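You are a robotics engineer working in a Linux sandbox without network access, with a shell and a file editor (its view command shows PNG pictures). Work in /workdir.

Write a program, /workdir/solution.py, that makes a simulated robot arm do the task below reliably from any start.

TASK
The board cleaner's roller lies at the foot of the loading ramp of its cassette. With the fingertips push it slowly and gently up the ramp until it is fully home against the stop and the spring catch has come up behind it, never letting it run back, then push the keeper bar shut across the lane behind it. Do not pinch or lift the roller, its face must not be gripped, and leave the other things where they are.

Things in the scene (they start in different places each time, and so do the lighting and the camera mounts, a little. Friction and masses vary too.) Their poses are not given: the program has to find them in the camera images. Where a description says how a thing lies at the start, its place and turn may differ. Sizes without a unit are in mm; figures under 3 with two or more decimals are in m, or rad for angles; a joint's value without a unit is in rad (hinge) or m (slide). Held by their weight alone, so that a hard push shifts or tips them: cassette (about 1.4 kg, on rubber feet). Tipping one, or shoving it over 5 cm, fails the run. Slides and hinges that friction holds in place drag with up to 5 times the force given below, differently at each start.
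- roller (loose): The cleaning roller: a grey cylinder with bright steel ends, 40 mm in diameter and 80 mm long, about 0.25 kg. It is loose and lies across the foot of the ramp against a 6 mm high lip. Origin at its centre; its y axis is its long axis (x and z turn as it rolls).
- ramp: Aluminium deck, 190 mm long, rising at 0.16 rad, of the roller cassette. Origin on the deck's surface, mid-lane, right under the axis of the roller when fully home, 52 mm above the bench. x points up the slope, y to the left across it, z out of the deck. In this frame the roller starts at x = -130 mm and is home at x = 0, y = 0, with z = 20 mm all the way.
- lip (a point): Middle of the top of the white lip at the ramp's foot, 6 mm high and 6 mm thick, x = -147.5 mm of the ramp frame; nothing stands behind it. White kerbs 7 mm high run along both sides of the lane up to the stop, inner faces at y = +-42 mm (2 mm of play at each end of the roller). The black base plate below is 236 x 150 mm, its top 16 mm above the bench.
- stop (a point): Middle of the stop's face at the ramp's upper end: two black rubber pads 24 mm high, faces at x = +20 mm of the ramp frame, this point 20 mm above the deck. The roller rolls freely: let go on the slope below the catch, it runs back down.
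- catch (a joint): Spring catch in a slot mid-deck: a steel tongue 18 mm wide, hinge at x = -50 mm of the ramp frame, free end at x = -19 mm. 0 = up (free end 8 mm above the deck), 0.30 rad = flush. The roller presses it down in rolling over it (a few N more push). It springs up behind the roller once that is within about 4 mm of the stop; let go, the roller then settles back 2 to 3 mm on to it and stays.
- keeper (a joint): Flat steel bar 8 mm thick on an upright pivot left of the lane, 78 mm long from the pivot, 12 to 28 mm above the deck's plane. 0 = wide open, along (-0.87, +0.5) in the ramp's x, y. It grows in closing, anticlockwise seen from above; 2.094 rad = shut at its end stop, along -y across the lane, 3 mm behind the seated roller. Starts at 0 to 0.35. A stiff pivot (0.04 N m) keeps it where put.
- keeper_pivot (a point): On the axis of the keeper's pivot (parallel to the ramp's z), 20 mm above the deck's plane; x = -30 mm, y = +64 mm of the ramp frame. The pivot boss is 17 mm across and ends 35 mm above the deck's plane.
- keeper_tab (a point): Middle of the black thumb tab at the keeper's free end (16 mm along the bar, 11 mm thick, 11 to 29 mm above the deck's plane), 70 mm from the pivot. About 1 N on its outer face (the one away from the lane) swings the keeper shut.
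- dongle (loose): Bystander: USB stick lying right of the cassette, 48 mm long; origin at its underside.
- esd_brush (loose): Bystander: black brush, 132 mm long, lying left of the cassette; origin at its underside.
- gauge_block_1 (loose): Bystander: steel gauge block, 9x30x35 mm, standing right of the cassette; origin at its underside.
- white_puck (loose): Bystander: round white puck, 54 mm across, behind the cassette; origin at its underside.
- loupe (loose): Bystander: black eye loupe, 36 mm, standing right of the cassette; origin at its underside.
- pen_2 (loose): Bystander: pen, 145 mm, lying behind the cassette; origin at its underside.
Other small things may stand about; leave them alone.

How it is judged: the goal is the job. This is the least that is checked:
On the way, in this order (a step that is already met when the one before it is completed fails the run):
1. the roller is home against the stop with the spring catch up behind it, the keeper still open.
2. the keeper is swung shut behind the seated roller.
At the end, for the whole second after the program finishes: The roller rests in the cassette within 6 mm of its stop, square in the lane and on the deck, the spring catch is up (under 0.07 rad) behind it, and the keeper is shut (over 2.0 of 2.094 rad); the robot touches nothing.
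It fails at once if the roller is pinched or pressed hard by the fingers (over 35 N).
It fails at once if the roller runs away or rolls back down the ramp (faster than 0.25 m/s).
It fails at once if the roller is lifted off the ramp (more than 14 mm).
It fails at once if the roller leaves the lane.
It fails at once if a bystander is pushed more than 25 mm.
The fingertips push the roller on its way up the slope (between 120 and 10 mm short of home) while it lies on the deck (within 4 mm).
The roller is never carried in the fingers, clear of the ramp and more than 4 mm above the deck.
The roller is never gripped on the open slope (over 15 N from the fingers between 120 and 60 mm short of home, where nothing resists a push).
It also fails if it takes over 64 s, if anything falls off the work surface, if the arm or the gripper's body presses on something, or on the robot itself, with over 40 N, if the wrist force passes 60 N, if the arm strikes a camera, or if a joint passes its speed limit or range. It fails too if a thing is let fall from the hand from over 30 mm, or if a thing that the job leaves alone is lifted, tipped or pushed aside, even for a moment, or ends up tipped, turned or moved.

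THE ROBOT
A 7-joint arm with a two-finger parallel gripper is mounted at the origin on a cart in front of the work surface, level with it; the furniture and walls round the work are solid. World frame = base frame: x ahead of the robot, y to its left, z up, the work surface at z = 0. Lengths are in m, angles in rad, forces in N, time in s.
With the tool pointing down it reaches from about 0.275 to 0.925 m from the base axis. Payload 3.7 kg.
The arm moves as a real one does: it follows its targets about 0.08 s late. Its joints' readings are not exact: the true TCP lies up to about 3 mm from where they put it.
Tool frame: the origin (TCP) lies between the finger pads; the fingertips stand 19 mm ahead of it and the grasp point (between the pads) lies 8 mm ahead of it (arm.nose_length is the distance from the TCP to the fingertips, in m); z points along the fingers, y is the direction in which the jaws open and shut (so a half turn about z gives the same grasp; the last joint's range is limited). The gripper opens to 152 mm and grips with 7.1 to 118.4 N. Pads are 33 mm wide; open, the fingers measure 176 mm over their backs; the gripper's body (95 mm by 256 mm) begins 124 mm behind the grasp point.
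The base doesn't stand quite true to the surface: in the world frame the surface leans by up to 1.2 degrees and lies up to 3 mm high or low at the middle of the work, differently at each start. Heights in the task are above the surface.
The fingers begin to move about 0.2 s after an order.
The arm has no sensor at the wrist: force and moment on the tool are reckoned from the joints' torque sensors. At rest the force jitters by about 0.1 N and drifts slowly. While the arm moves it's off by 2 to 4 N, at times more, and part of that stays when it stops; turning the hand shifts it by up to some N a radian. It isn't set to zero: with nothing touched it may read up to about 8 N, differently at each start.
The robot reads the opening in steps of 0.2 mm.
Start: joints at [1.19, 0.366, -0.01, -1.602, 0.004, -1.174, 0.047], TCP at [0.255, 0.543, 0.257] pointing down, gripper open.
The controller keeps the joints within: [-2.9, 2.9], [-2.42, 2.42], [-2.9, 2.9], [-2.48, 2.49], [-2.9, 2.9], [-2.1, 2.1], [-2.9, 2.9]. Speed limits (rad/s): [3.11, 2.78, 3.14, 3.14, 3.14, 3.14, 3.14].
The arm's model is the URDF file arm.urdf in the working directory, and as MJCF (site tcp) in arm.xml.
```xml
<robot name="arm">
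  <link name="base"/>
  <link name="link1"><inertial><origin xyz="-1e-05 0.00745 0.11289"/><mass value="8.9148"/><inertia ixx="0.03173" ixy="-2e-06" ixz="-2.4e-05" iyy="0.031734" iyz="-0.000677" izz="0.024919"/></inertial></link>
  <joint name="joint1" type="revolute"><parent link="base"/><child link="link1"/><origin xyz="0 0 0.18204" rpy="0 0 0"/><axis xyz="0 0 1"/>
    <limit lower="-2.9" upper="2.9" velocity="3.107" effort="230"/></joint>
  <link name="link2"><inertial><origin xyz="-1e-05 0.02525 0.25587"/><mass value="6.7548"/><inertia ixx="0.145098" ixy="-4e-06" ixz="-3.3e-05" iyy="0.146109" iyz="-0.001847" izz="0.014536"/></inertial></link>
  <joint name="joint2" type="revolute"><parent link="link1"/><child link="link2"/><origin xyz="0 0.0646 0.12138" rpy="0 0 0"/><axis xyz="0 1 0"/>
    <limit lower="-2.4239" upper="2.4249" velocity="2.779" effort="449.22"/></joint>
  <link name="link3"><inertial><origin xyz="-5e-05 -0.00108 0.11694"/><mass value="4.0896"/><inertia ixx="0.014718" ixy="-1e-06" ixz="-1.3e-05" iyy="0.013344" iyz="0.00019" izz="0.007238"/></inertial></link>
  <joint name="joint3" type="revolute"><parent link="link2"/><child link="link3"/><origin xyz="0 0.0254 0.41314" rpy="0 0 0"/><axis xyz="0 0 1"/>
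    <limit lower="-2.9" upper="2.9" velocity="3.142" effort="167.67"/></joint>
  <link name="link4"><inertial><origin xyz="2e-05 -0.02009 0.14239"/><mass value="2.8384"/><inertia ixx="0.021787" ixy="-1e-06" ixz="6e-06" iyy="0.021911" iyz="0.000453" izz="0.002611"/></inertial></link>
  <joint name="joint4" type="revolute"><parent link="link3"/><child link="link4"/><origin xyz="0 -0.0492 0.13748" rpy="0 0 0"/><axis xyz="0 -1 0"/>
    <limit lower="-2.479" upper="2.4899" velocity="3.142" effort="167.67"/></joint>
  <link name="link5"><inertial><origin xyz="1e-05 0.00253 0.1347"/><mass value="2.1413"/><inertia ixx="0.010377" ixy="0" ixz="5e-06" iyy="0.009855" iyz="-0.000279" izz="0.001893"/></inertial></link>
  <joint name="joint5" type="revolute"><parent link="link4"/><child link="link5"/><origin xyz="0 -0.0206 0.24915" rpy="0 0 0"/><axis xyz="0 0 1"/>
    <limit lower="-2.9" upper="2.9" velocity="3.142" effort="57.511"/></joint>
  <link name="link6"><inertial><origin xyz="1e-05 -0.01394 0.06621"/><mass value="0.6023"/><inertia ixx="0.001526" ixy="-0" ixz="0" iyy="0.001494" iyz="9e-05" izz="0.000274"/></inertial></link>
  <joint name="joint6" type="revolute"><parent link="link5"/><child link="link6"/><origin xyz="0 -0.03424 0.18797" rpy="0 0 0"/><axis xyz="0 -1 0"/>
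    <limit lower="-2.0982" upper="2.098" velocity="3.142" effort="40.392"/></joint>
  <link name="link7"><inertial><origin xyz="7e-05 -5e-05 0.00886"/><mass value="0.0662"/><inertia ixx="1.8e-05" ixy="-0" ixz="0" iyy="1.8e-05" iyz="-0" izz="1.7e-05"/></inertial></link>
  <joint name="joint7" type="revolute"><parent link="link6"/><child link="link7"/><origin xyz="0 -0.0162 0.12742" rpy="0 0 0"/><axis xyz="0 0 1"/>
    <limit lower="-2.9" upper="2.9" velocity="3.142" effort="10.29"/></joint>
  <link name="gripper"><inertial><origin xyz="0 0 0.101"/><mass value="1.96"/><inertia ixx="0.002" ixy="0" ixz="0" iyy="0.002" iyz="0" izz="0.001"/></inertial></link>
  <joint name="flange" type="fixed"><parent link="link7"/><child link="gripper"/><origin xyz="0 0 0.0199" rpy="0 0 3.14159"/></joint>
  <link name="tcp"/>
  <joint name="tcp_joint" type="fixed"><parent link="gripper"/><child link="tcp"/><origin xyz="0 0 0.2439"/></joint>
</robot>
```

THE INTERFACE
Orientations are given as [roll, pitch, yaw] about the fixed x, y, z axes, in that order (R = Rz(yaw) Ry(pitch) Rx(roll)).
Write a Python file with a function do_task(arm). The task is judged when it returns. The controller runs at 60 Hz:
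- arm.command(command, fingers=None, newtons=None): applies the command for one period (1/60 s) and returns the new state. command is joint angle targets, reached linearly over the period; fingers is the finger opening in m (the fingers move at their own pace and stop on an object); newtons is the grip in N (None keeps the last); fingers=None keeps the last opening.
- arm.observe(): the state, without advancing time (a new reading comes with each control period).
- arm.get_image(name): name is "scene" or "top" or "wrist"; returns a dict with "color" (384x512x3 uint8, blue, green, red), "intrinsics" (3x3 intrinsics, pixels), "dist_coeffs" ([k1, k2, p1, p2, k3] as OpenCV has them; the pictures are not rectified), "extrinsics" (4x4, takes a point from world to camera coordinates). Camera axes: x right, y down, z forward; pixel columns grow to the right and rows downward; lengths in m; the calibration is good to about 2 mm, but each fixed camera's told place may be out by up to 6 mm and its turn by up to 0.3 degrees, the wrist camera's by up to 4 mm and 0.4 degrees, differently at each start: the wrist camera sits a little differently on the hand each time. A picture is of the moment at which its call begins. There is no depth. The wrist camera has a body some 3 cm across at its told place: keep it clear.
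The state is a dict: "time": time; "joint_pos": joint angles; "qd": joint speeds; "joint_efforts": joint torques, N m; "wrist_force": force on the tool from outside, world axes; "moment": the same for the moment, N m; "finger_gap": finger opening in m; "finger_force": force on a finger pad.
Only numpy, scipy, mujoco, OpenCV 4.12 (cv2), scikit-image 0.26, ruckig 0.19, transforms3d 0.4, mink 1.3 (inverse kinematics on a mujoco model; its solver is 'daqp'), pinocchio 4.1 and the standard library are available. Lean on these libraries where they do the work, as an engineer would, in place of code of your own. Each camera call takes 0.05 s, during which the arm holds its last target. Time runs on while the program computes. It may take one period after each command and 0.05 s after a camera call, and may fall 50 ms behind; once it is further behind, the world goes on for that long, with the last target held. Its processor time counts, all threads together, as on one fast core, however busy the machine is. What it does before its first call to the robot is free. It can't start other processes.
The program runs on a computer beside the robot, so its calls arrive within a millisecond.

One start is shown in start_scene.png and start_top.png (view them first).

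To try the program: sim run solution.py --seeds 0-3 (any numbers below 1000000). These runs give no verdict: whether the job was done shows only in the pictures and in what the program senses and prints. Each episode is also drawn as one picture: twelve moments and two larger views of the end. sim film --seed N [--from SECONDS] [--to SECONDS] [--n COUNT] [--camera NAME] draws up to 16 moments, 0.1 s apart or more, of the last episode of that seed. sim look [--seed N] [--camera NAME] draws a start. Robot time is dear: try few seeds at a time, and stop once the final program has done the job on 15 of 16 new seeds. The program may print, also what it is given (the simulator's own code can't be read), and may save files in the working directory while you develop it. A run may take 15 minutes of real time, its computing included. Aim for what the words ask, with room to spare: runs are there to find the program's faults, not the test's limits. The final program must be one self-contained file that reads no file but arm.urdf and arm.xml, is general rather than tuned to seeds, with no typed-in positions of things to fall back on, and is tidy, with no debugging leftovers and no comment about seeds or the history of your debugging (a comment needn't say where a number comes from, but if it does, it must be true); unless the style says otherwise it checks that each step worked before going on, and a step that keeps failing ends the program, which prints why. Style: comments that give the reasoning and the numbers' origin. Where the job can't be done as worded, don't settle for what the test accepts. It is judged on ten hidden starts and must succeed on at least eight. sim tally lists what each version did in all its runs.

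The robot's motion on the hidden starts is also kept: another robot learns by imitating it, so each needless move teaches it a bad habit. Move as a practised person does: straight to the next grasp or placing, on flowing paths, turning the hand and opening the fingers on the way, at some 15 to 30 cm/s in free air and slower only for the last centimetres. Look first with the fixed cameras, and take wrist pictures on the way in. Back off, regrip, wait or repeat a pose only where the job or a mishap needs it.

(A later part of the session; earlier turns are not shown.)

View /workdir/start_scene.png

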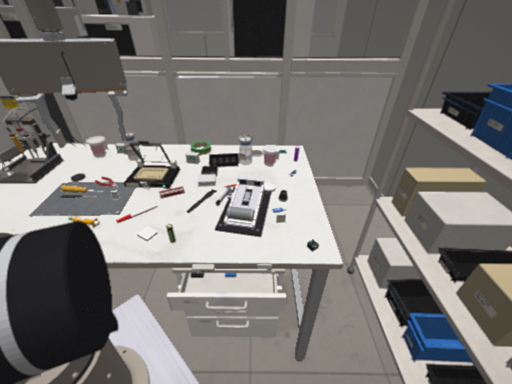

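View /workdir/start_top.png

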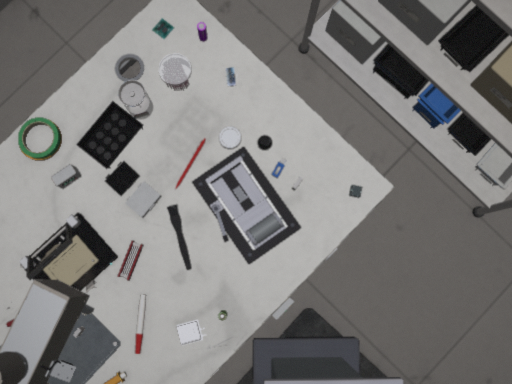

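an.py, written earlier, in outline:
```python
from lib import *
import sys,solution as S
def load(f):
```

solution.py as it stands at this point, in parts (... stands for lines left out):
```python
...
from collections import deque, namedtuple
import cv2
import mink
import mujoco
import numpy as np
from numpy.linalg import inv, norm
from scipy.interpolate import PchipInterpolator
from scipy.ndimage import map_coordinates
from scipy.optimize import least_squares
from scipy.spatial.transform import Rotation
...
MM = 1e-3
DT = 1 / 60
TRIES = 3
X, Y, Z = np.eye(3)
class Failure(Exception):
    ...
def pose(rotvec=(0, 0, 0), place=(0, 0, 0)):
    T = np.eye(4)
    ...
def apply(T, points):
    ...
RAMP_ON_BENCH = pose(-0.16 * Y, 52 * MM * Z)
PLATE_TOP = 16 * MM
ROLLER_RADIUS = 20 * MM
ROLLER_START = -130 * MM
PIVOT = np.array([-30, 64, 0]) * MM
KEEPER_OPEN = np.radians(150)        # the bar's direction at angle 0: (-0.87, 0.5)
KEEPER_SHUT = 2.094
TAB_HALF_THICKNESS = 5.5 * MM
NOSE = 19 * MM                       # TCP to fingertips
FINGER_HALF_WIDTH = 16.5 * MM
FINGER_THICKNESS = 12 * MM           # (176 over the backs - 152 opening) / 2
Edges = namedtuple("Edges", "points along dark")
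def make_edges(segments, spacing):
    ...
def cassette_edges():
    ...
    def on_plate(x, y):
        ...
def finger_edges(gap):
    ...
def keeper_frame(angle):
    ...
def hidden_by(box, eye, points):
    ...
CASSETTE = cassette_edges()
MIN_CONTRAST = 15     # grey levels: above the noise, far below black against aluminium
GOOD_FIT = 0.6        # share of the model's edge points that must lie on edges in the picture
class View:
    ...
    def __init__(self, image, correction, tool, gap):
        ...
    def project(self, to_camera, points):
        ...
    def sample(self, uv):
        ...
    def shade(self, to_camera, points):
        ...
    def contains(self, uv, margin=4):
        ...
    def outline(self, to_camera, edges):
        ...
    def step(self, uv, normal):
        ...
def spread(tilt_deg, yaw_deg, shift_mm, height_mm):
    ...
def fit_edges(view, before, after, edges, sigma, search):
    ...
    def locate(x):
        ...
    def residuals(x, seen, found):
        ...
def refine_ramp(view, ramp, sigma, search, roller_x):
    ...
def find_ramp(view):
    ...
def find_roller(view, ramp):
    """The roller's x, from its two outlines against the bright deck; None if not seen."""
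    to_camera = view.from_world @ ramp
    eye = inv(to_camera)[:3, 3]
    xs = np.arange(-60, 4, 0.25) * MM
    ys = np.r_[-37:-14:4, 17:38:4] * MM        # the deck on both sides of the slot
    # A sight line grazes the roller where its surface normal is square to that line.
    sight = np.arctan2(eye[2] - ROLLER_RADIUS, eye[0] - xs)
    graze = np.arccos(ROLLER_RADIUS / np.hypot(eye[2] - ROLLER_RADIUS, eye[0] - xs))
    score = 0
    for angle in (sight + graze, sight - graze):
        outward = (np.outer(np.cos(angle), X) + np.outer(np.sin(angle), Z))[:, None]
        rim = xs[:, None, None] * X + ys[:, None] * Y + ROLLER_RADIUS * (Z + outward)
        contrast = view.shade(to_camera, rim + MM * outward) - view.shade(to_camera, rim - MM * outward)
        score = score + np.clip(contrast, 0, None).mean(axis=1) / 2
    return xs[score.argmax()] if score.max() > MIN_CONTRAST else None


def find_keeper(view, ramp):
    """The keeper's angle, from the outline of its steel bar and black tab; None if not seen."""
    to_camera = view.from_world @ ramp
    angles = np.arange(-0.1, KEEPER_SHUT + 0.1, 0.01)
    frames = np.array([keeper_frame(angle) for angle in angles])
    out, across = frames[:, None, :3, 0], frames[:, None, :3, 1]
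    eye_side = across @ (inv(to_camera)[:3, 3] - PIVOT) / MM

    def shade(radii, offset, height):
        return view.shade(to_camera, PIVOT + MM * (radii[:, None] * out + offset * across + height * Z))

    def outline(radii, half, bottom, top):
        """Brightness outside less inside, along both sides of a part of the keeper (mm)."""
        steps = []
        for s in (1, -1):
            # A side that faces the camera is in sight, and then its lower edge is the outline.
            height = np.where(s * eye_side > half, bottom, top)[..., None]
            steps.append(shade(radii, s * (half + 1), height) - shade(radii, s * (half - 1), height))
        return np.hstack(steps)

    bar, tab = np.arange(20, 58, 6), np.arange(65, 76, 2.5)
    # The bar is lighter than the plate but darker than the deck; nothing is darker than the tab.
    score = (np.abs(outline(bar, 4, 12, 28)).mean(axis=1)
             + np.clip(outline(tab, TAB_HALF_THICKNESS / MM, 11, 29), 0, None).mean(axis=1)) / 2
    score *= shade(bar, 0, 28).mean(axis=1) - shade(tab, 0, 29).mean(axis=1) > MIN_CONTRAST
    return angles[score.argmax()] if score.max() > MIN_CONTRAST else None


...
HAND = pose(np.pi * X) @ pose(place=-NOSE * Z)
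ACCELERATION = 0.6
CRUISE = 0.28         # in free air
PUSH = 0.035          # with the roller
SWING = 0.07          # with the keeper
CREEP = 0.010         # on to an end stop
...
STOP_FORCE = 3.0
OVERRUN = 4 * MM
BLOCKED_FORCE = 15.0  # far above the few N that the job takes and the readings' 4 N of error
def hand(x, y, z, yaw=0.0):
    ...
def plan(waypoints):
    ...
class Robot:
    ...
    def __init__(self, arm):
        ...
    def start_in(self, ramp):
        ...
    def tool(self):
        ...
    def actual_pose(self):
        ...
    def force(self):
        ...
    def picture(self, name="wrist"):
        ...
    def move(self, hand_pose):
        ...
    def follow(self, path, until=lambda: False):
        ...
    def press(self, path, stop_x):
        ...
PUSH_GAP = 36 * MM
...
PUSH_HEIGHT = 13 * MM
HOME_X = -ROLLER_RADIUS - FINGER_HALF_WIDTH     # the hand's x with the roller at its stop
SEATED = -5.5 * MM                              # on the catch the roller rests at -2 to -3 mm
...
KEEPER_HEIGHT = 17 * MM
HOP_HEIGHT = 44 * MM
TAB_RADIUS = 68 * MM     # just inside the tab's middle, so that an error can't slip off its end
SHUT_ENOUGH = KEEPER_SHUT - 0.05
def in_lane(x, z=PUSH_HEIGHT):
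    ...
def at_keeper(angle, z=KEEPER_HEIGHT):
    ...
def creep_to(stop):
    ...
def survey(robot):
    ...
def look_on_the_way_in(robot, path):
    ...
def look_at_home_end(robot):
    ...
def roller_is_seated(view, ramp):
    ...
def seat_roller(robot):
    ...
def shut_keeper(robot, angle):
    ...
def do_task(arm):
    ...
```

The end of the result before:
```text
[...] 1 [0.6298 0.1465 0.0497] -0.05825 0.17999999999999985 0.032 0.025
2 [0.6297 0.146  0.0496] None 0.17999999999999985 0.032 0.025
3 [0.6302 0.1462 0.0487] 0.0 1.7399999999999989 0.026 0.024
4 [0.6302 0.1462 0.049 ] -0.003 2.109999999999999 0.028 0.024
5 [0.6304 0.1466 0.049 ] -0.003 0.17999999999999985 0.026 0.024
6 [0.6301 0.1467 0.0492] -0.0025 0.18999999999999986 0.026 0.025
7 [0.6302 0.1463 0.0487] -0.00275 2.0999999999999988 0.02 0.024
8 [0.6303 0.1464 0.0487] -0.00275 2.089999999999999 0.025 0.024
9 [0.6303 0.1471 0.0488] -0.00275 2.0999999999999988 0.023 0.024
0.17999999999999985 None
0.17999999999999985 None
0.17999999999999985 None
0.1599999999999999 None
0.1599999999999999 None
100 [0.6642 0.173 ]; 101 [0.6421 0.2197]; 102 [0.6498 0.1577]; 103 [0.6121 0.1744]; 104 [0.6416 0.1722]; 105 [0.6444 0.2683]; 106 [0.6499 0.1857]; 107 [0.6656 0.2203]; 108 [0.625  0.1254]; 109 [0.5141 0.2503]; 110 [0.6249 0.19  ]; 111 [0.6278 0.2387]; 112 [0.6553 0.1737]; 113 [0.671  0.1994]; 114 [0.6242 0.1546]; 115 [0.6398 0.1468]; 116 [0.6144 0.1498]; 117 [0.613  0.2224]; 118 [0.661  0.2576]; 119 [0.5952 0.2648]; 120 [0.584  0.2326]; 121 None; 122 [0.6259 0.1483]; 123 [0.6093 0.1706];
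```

```bash
cd /workdir; cat > wrap_tail.py <<'E'

import pickle,os
_do=do_task;_R=Robot;_G={};_fe=fit_edges
def fit_edges(*a):
    r=_fe(*a);_G['fits'].append(round(float(r[1]),2));return r
class Spy:
    def __init__(s,a):s.a=a;s.log=[];s.ims=[]
    def observe(s):return s.a.observe()
    def get_image(s,n):
        st=s.a.observe();i=s.a.get_image(n);s.ims.append((n,st,i,_G['r'].ramp));return i
    def command(s,q,*a):
        st=s.a.command(q,*a);r=_G['r'];s.log.append((np.array(q),st,r.pose.copy(),r.frame.copy()));return st
class Robot(_R):
    def __init__(s,a):_G['r']=s;super().__init__(a)
    def press(s,path,x):
        super().press(path,x);print('press t=%.2f cmd %.1f act %.1f'%(s.state['time'],(s.pose[0]-x)*1e3,(s.actual_pose()[0]-x)*1e3))
def _w(f):
    def g(*a):
        r=f(*a);print(f.__name__,r if r is None else round(r,4));return r
    return g
find_roller=_w(find_roller);find_keeper=_w(find_keeper)
def do_task(arm):
    _G['fits']=[];arm=Spy(arm)
    try:_do(arm)
    finally:
        r=_G['r'];n='run_%d'%len(os.listdir('/workdir/d'))
        print(n,_G['fits'],r.ramp[:3,3].round(3),(r.correction[:3,3]*1e3).round(1))
        pickle.dump((arm.log,arm.ims,r.correction),open(f'/workdir/d/{n}.pk','wb'))
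E
cat solution.py wrap_tail.py > spy.py; sim run spy.py --seeds 109; sim run spy.py --seeds 121;sim run spy.py --seeds 100
```

```text
seed 109: ran (13.92 s)
  peaks (forces smoothed over 0.04 s; joint_speed as a share of its limit): {'wrist_N': 7.27, 'joint_speed': 0.54}
  printed:
    find_keeper 0.2
    press t=7.37 cmd 2.6 act 0.7
    find_roller -0.003
    press t=11.82 cmd 2.3 act 0.6
    find_keeper 2.1
    find_roller -0.0028
    The roller is on its catch and the keeper is shut.
    run_3 [1.0, 0.98, 1.0, 0.99, 0.98] [0.523 0.24  0.049] [ 3.5 -1.3 -1. ]
seed 109 drawn, picture: /workdir/pics/film_4_109.png
1 run
seed 121: ran (14.03 s)
  peaks (forces smoothed over 0.04 s; joint_speed as a share of its limit): {'wrist_N': 5.04, 'joint_speed': 0.55}
  printed:
    find_keeper 0.06
    press t=7.62 cmd 2.3 act 0.6
    find_roller -0.0028
    press t=11.95 cmd -0.6 act -2.0
    find_keeper 2.07
    find_roller -0.0028
    The roller is on its catch and the keeper is shut.
    run_4 [1.0, 1.0, 1.0, 1.0, 0.97] [0.567 0.194 0.047] [ 2.1 -2.1 -2.1]
seed 121 drawn, picture: /workdir/pics/film_5_121.png
1 run
seed 100: ran (14.12 s)
  peaks (forces smoothed over 0.04 s; joint_speed as a share of its limit): {'wrist_N': 4.74, 'joint_speed': 0.51}
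  printed:
    find_keeper 0.21
    press t=7.72 cmd 2.5 act 0.7
    find_roller -0.0025
    press t=12.02 cmd 1.1 act 0.2
    find_keeper 2.09
    find_roller -0.0018
    The roller is on its catch and the keeper is shut.
    run_5 [1.0, 0.98, 0.74, 1.0, 0.98] [0.657 0.14  0.046] [0.1 1.6 0.1]
seed 100 drawn, picture: /workdir/pics/film_6_100.png
1 run
```

```bash
cd /workdir; python an.py d/run_4.pk; cp p.png p4.png; python an.py d/run_3.pk; python -c "
from an import *
W=[]
for k in(3,4,5):
  log,ims,C,t,cmd,act,F=load(f'd/run_{k}.pk');W.append(np.hstack([i[2]['color'][:270,90:420] for i in ims[2:]]))
  Q=np.array([l[0] for l in log]);print(Q.min(0),Q.max(0))
  if k==4:
    for i in range(0,len(t),2):
      if 11.3<t[i]<12.4:print(round(t[i],2),cmd[i,:3]*1e3,act[i]*1e3,F[i])
cv2.imwrite('m.png',cv2.resize(np.vstack(W),None,fx=1.6,fy=1.6,interpolation=cv2.INTER_CUBIC))"
```

View /workdir/p4.png

View /workdir/m.png

View /workdir/pics/film_4_109.png

```text
stalls [(np.float64(0.0), np.float64(0.117)), (np.float64(2.05), np.float64(0.067)), (np.float64(8.07), np.float64(0.067))]
stalls [(np.float64(0.0), np.float64(0.117)), (np.float64(1.77), np.float64(0.067)), (np.float64(7.82), np.float64(0.067))]
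[ 0.5173 -0.0123 -0.0389 -2.459  -0.1863 -1.1733  0.0494] [ 1.1847  0.3938  0.0027 -1.6045  0.0013 -0.2702  1.1897]
[ 0.2521 -0.018  -0.004  -2.3682 -0.0179 -1.1733 -0.409 ] [ 1.1847  0.4309  0.0025 -1.6044  0.1658 -0.3329  0.7362]
11.32 [-60.9229   9.6196  17.    ] [-72.9055  12.2591  15.7622] [-8.3726 -2.1982 -0.218 ]
11.35 [-59.4856   8.5101  17.    ] [-70.7199  11.2858  15.7576] [-7.5876 -2.3262 -0.23  ]
11.38 [-58.4446   8.0477  17.    ] [-68.6793  10.095   15.7539] [-7.2022 -1.7502 -0.0981]
11.42 [-57.9172   8.0022  17.    ] [-66.8174   9.0584  15.7253] [-6.7475 -1.7653  0.3316]
11.45 [-57.5839   8.0022  17.    ] [-65.2766   8.4461  15.6637] [-6.8749 -3.1692  1.6682]
11.48 [-57.2506   8.0022  17.    ] [-64.1879   8.2117  15.6372] [-7.6544 -5.4271  2.0186]
11.52 [-56.9172   8.0022  17.    ] [-63.3234   8.413   15.6663] [-8.0917 -3.7108  0.6036]
11.55 [-56.5839   8.0022  17.    ] [-62.5336   8.555   15.7812] [-8.2674 -3.9087 -0.6246]
11.58 [-56.2506   8.0022  17.    ] [-61.6835   8.6507  15.9501] [-8.1599 -3.2    -1.4241]
11.62 [-55.9172   8.0022  17.    ] [-60.7699   8.6784  16.1393] [-7.6852 -2.9403 -2.0719]
11.65 [-55.5839   8.0022  17.    ] [-59.8236   8.6824  16.3247] [-7.6893 -2.3905 -2.1219]
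11.68 [-55.2505   8.0022  17.    ] [-58.9033   8.6455  16.4907] [-7.3587 -2.4314 -2.392 ]
11.72 [-54.9173   8.0022  17.    ] [-58.0546   8.5487  16.6276] [-6.9522 -1.1607 -2.6592]
11.75 [-54.5839   8.0022  17.    ] [-57.3259   8.3838  16.7286] [-6.5465  0.2339 -2.7916]
11.78 [-54.2506   8.0022  17.    ] [-56.6818   8.2167  16.8044] [-6.4948  0.8216 -2.0568]
11.82 [-53.9172   8.0022  17.    ] [-56.0846   8.1129  16.8507] [-6.5989  0.3032 -2.2449]
11.85 [-53.5839   8.0022  17.    ] [-55.4926   8.0966  16.8639] [-6.9229 -1.3863 -2.9929]
11.88 [-53.2506   8.0022  17.    ] [-54.946    8.044   16.8681] [-6.8126 -2.11   -2.9298]
11.92 [-52.9172   8.0022  17.    ] [-54.4482   7.9671  16.8757] [-6.3605 -1.8588 -3.1026]
11.95 [-52.5839   8.0022  17.    ] [-53.9998   7.906   16.8819] [-6.2892 -1.4432 -2.9121]
11.98 [-52.9168   8.0022  17.0228] [-53.5751   7.8609  16.8868] [-6.3032 -1.8029 -3.3469]
12.02 [-53.9125   8.0022  17.1129] [-53.2084   7.8135  16.8841] [-5.865  -1.3989 -3.1922]
12.05 [-55.5645   8.0022  17.3314] [-53.166    7.7885  16.8815] [-6.17   -0.8687 -2.257 ]
12.08 [-57.8551   8.0022  17.7733] [-53.1695   7.7444  16.8723] [-5.5099  0.4992 -2.4084]
12.12 [-60.7436   8.0022  18.5793] [-53.1633   7.6797  16.8717] [-5.299   1.0599 -1.2241]
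12.15 [-63.8091   8.0022  19.8775] [-53.8615   7.6719  16.682 ] [-0.2101 -1.039   0.479 ]
12.18 [-66.6077   8.0022  22.1448] [-56.2344   7.674   16.47  ] [-0.4676 -1.0964 -1.3616]
12.22 [-69.1336   8.0022  25.5957] [-59.8543   7.7568  16.7775] [-2.3779 -1.3855 -2.1086]
12.25 [-71.414    8.0022  29.9859] [-63.7255   7.8638  18.0665] [-4.2107 -1.0688 -2.437 ]
12.28 [-73.5032   8.0022  35.1979] [-66.4815   7.7493  20.6428] [-3.6585 -0.7565 -2.7431]
12.32 [-75.3582   8.0022  40.9012] [-68.785    7.7248  24.6256] [-2.6061 -0.7877 -2.4235]
12.35 [-76.9471   8.0022  46.6866] [-71.0745   7.8942  29.7911] [-3.2403 -0.5896 -2.1183]
12.38 [-78.3736   8.0022  52.4684] [-72.8764   8.1101  35.7247] [-3.5188 -1.0084 -1.6433]
[ 0.2544  0.0828 -0.0043 -2.2482 -0.0797 -1.1733  0.0325] [ 1.1847  0.525   0.0027 -1.6044  0.0014 -0.3658  0.929 ]
```

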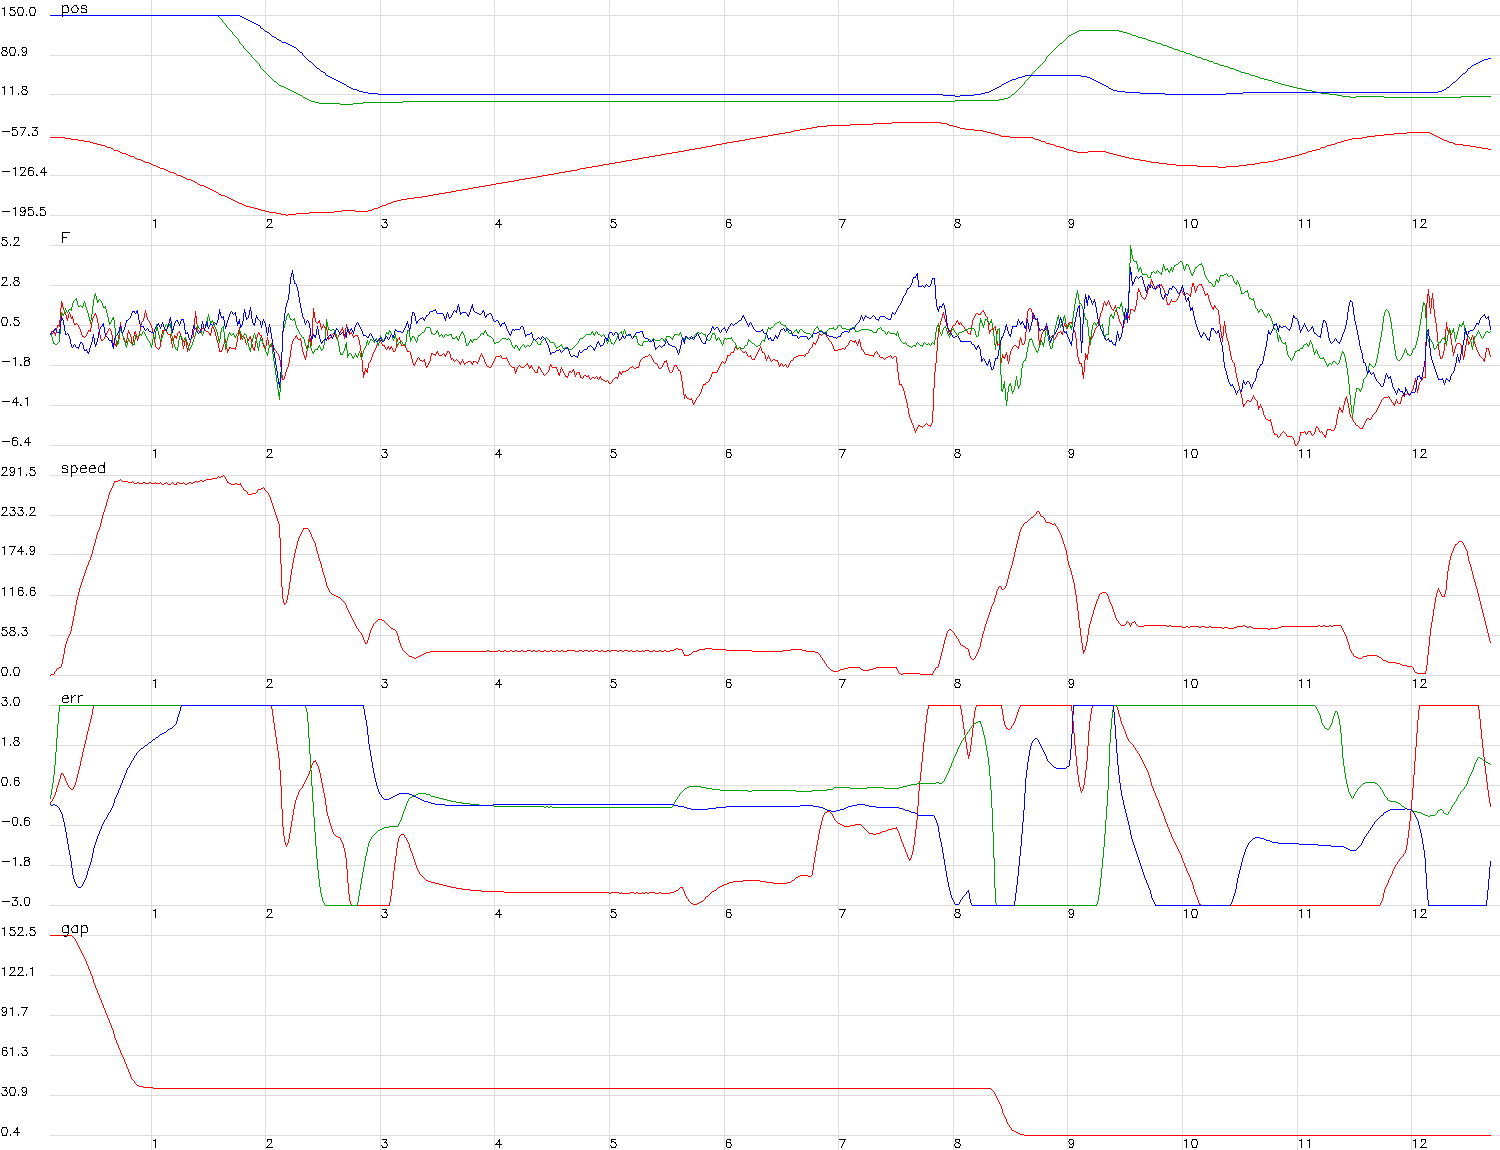

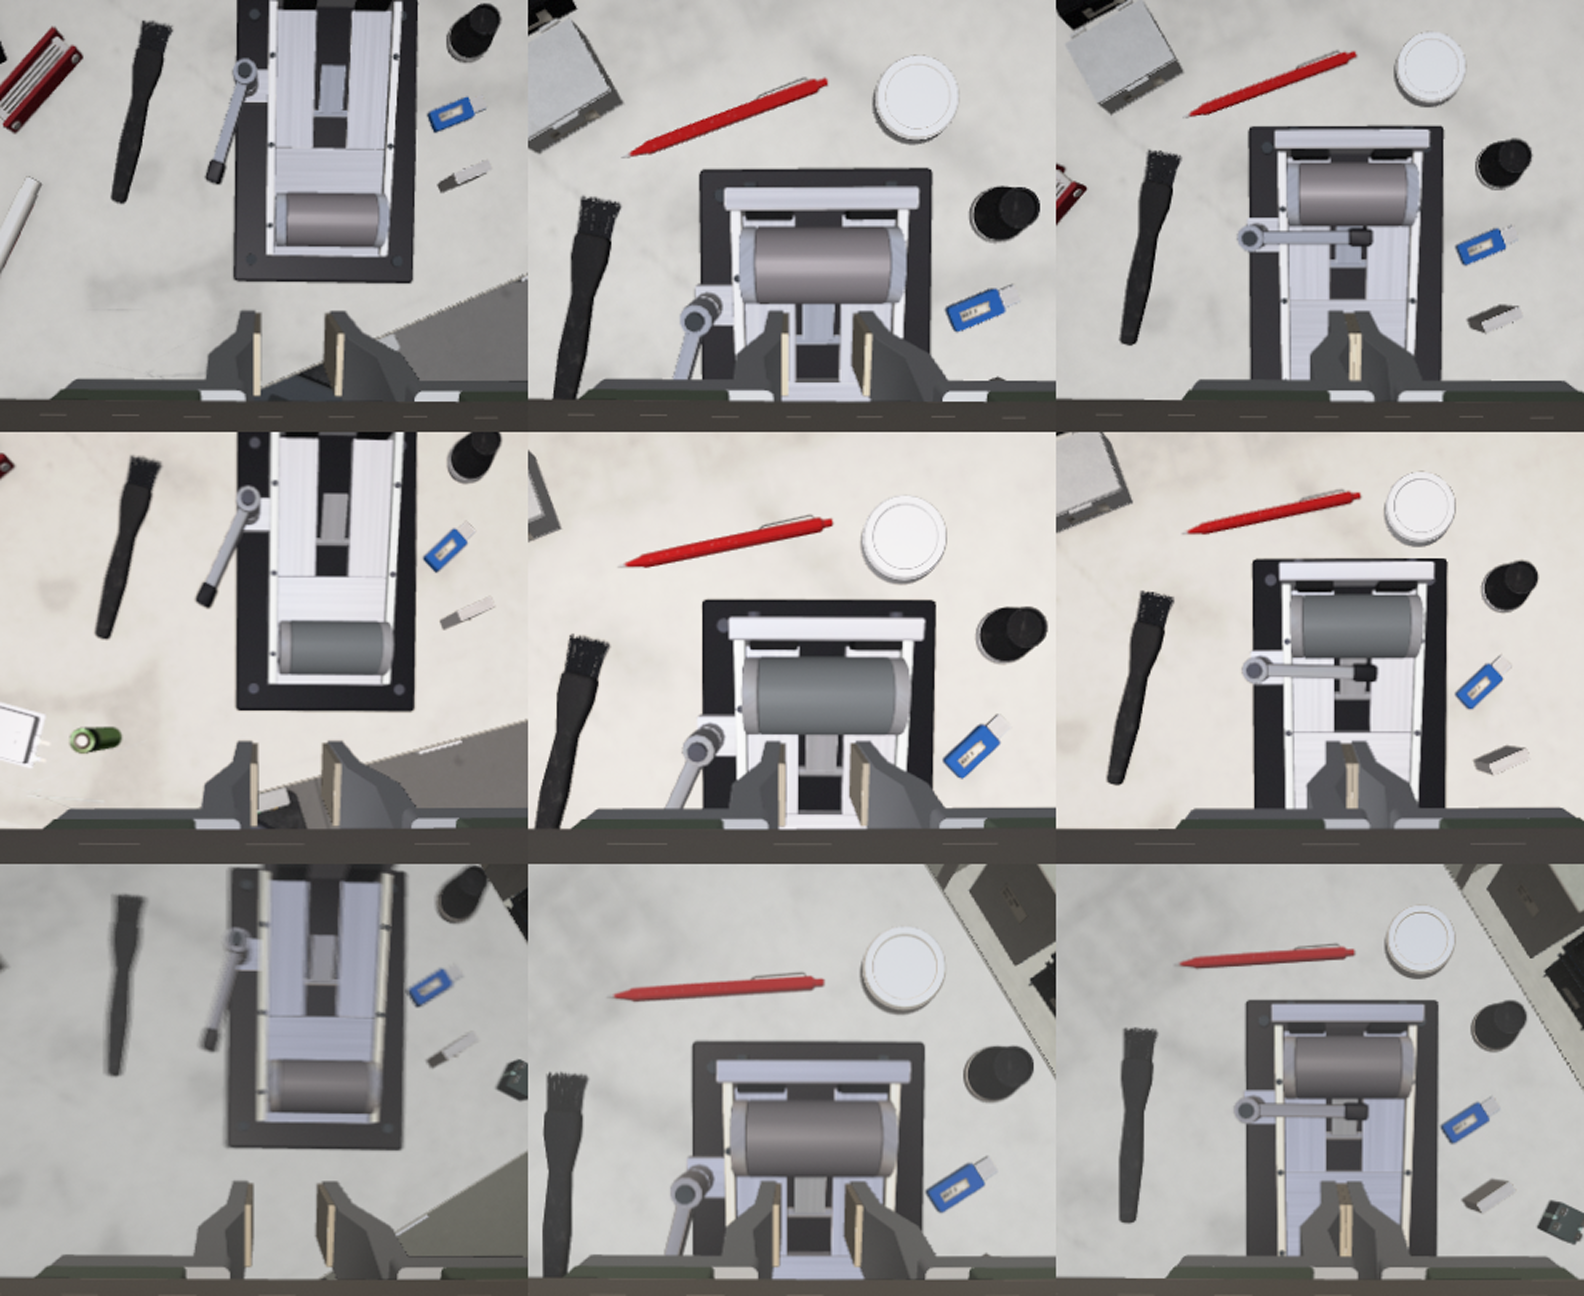

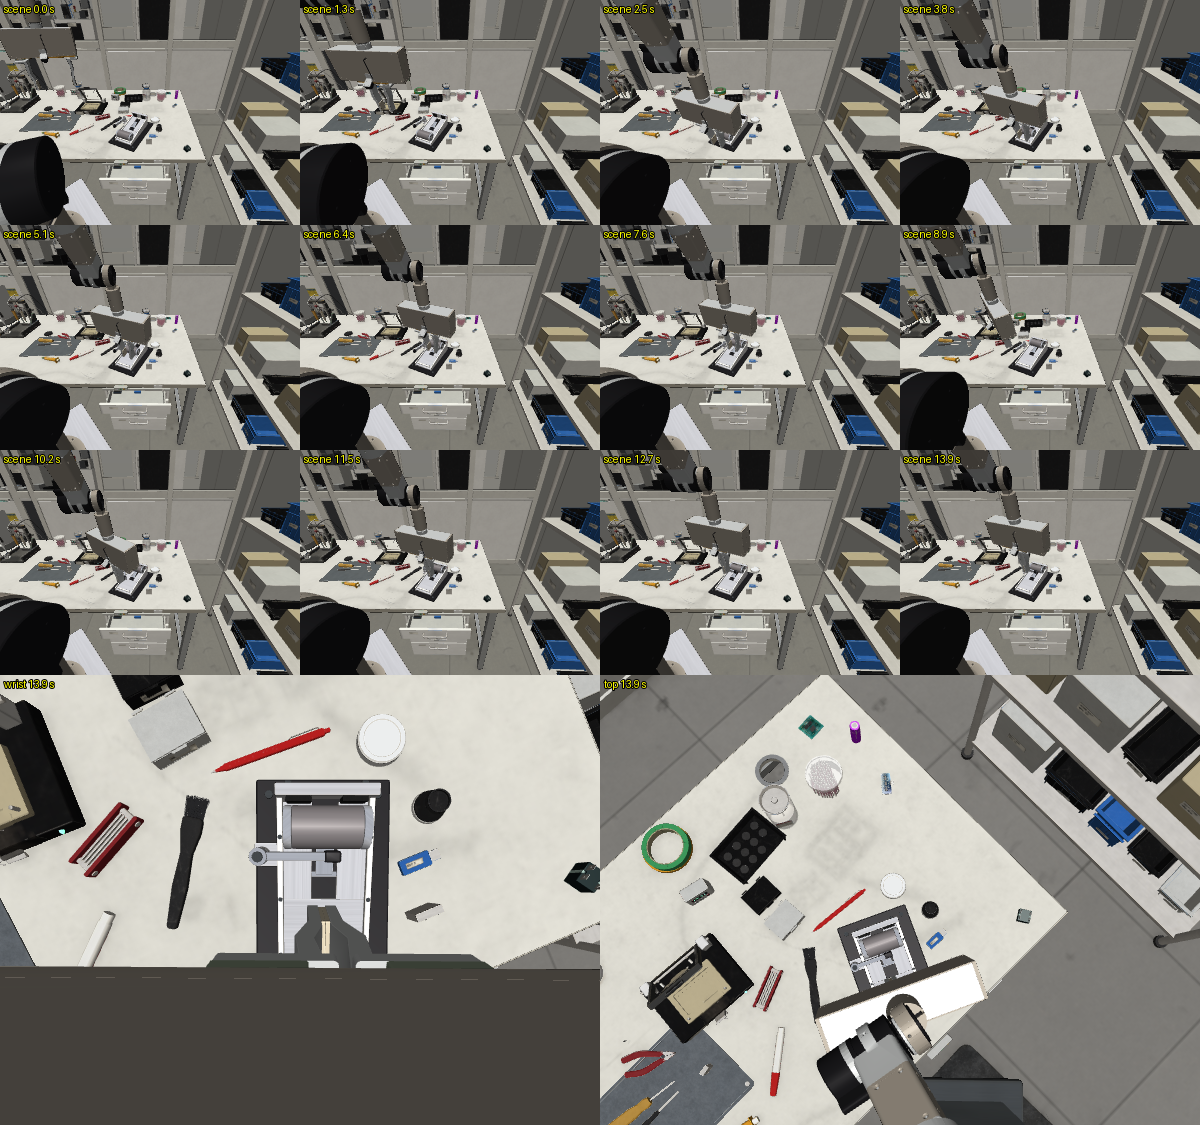

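```bash
cd /workdir; cat > t3.py <<'E'
from an import *
import re
src=open('solution.py').read()
src=src.replace("    return angles[score.argmax()]","    global K;K=(angles,score)\n    return angles[score.argmax()]").replace("    return xs[score.argmax()]","    global Rr;Rr=(xs,score)\n    return xs[score.argmax()]")
G={};exec(src,G)
def pk(a,s,w):
    i=s.argmax();m=abs(a-a[i])>w;j=np.where(m,s,0).argmax();return '%.4f:%3.0f / %.3f:%3.0f'%(a[i],s[i],a[j],s[j])
for k in sys.argv[1:]:
    log,ims,C,t,cmd,act,F=load(f'd/run_{k}.pk');print(k,'q4min',round(min(l[1]['joint_pos'][3] for l in log),3))
    ref=ims[-1][3]
    for i,(n,st,im,ramp) in enumerate(ims[2:]):
        v=S.View(im,C,fk(st['joint_pos']),st['finger_gap']);z=(S.inv(ramp)@v.tool)[:3,3]
        r=S.refine_ramp(v,ramp,S.spread(.6,1,8,4) if i==0 else S.spread(.2,.5,3,1.5),21 if i==0 else 9,-.13 if z[0]<-.15 else 0)
        G['find_keeper'](v,r);G['find_roller'](v,r);D=S.inv(ref)@r
        print('  ',i,(S.apply(D,np.array([[-.17,0,0],[-.03,0,0]]))*1e3-[[-170,0,0],[-30,0,0]]).round(1).ravel(),'K',pk(*G['K'],.06),' R',pk(*G['Rr'],.002))
E
python t3.py 2 3 4 5
```

```text
2 q4min -2.275
   0 [0.  1.5 0.2 0.  1.5 0.2] K 0.1800: 80 / 1.610: 17  R -0.0580: 12 / 0.002:  7
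   1 [-0.3  0.2  0.9 -0.3  0.2  0.8] K 0.1800: 82 / 1.500: 23  R -0.0583: 19 / -0.054:  1
   2 [-0.4 -0.1  0.8 -0.4 -0.2  0.8] K 0.1800: 98 / 1.740: 23  R 0.0023:  8 / -0.033:  5
   3 [-0.  -0.2 -0.2 -0.  -0.2 -0.2] K 1.7400: 28 / 2.170: 14  R 0.0000: 28 / 0.004: 21
   4 [-0.  -0.1  0.  -0.  -0.1  0. ] K 2.1100: 28 / 0.180: 23  R -0.0030:121 / -0.051: 25
   5 [ 0.3 -0.1 -0.   0.3  0.2 -0. ] K 0.1800: 93 / 2.160: 24  R -0.0030:109 / -0.052:  9
   6 [0.  0.4 0.3 0.  0.4 0.3] K 0.1900: 56 / 1.570: 19  R -0.0025: 62 / -0.052: 13
   7 [ 0.  -0.1 -0.3  0.  -0.  -0.3] K 2.1000: 47 / 0.020: 21  R -0.0027:105 / -0.046: 20
   8 [ 0.1 -0.3 -0.2  0.1 -0.  -0.2] K 2.0900: 59 / 1.740: 21  R -0.0027:113 / -0.045: 26
   9 [ 0.3  0.5 -0.1  0.3  0.7 -0.2] K 2.1000: 54 / 2.160: 21  R -0.0027: 99 / -0.045: 19
3 q4min -2.458
   0 [-0.1  1.1  0.8 -0.1  0.8  0.8] K 0.2000: 76 / 1.460: 19  R -0.0590:  9 / -0.033:  1
   1 [ 0. -0. -0.  0. -0. -0.] K 2.1100: 26 / 1.690: 22  R -0.0030:111 / -0.048: 29
   2 [0.4 0.5 0.1 0.4 0.5 0.1] K 2.1000: 55 / 2.160: 22  R -0.0027: 86 / -0.045: 13
4 q4min -2.368
   0 [0.4 0.9 0.6 0.4 0.5 0.6] K 0.0600: 80 / 1.470: 23  R -0.0590: 13 / -0.034:  2
   1 [-0.  0. -0. -0.  0. -0.] K 2.1200: 32 / 1.720: 29  R -0.0027:135 / -0.048: 32
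   2 [0.8 0.4 0.1 0.8 0.5 0.1] K 2.0700: 74 / 1.270: 25  R -0.0027:107 / -0.047: 21
5 q4min -2.248
   0 [ 1.3 -1.4 -0.2  1.3 -1.3 -0.2] K 0.2100: 25 / 0.280: 18  R -0.0590:  7 / 0.002:  3
   1 [-0. -0.  0. -0. -0.  0.] K 2.1200: 20 / 0.210: 20  R -0.0025: 80 / -0.046: 17
   2 [ 0.6 -0.   0.6  0.6  0.1  0.6] K 2.0900: 44 / 2.170: 18  R -0.0018: 59 / -0.045: 10
```

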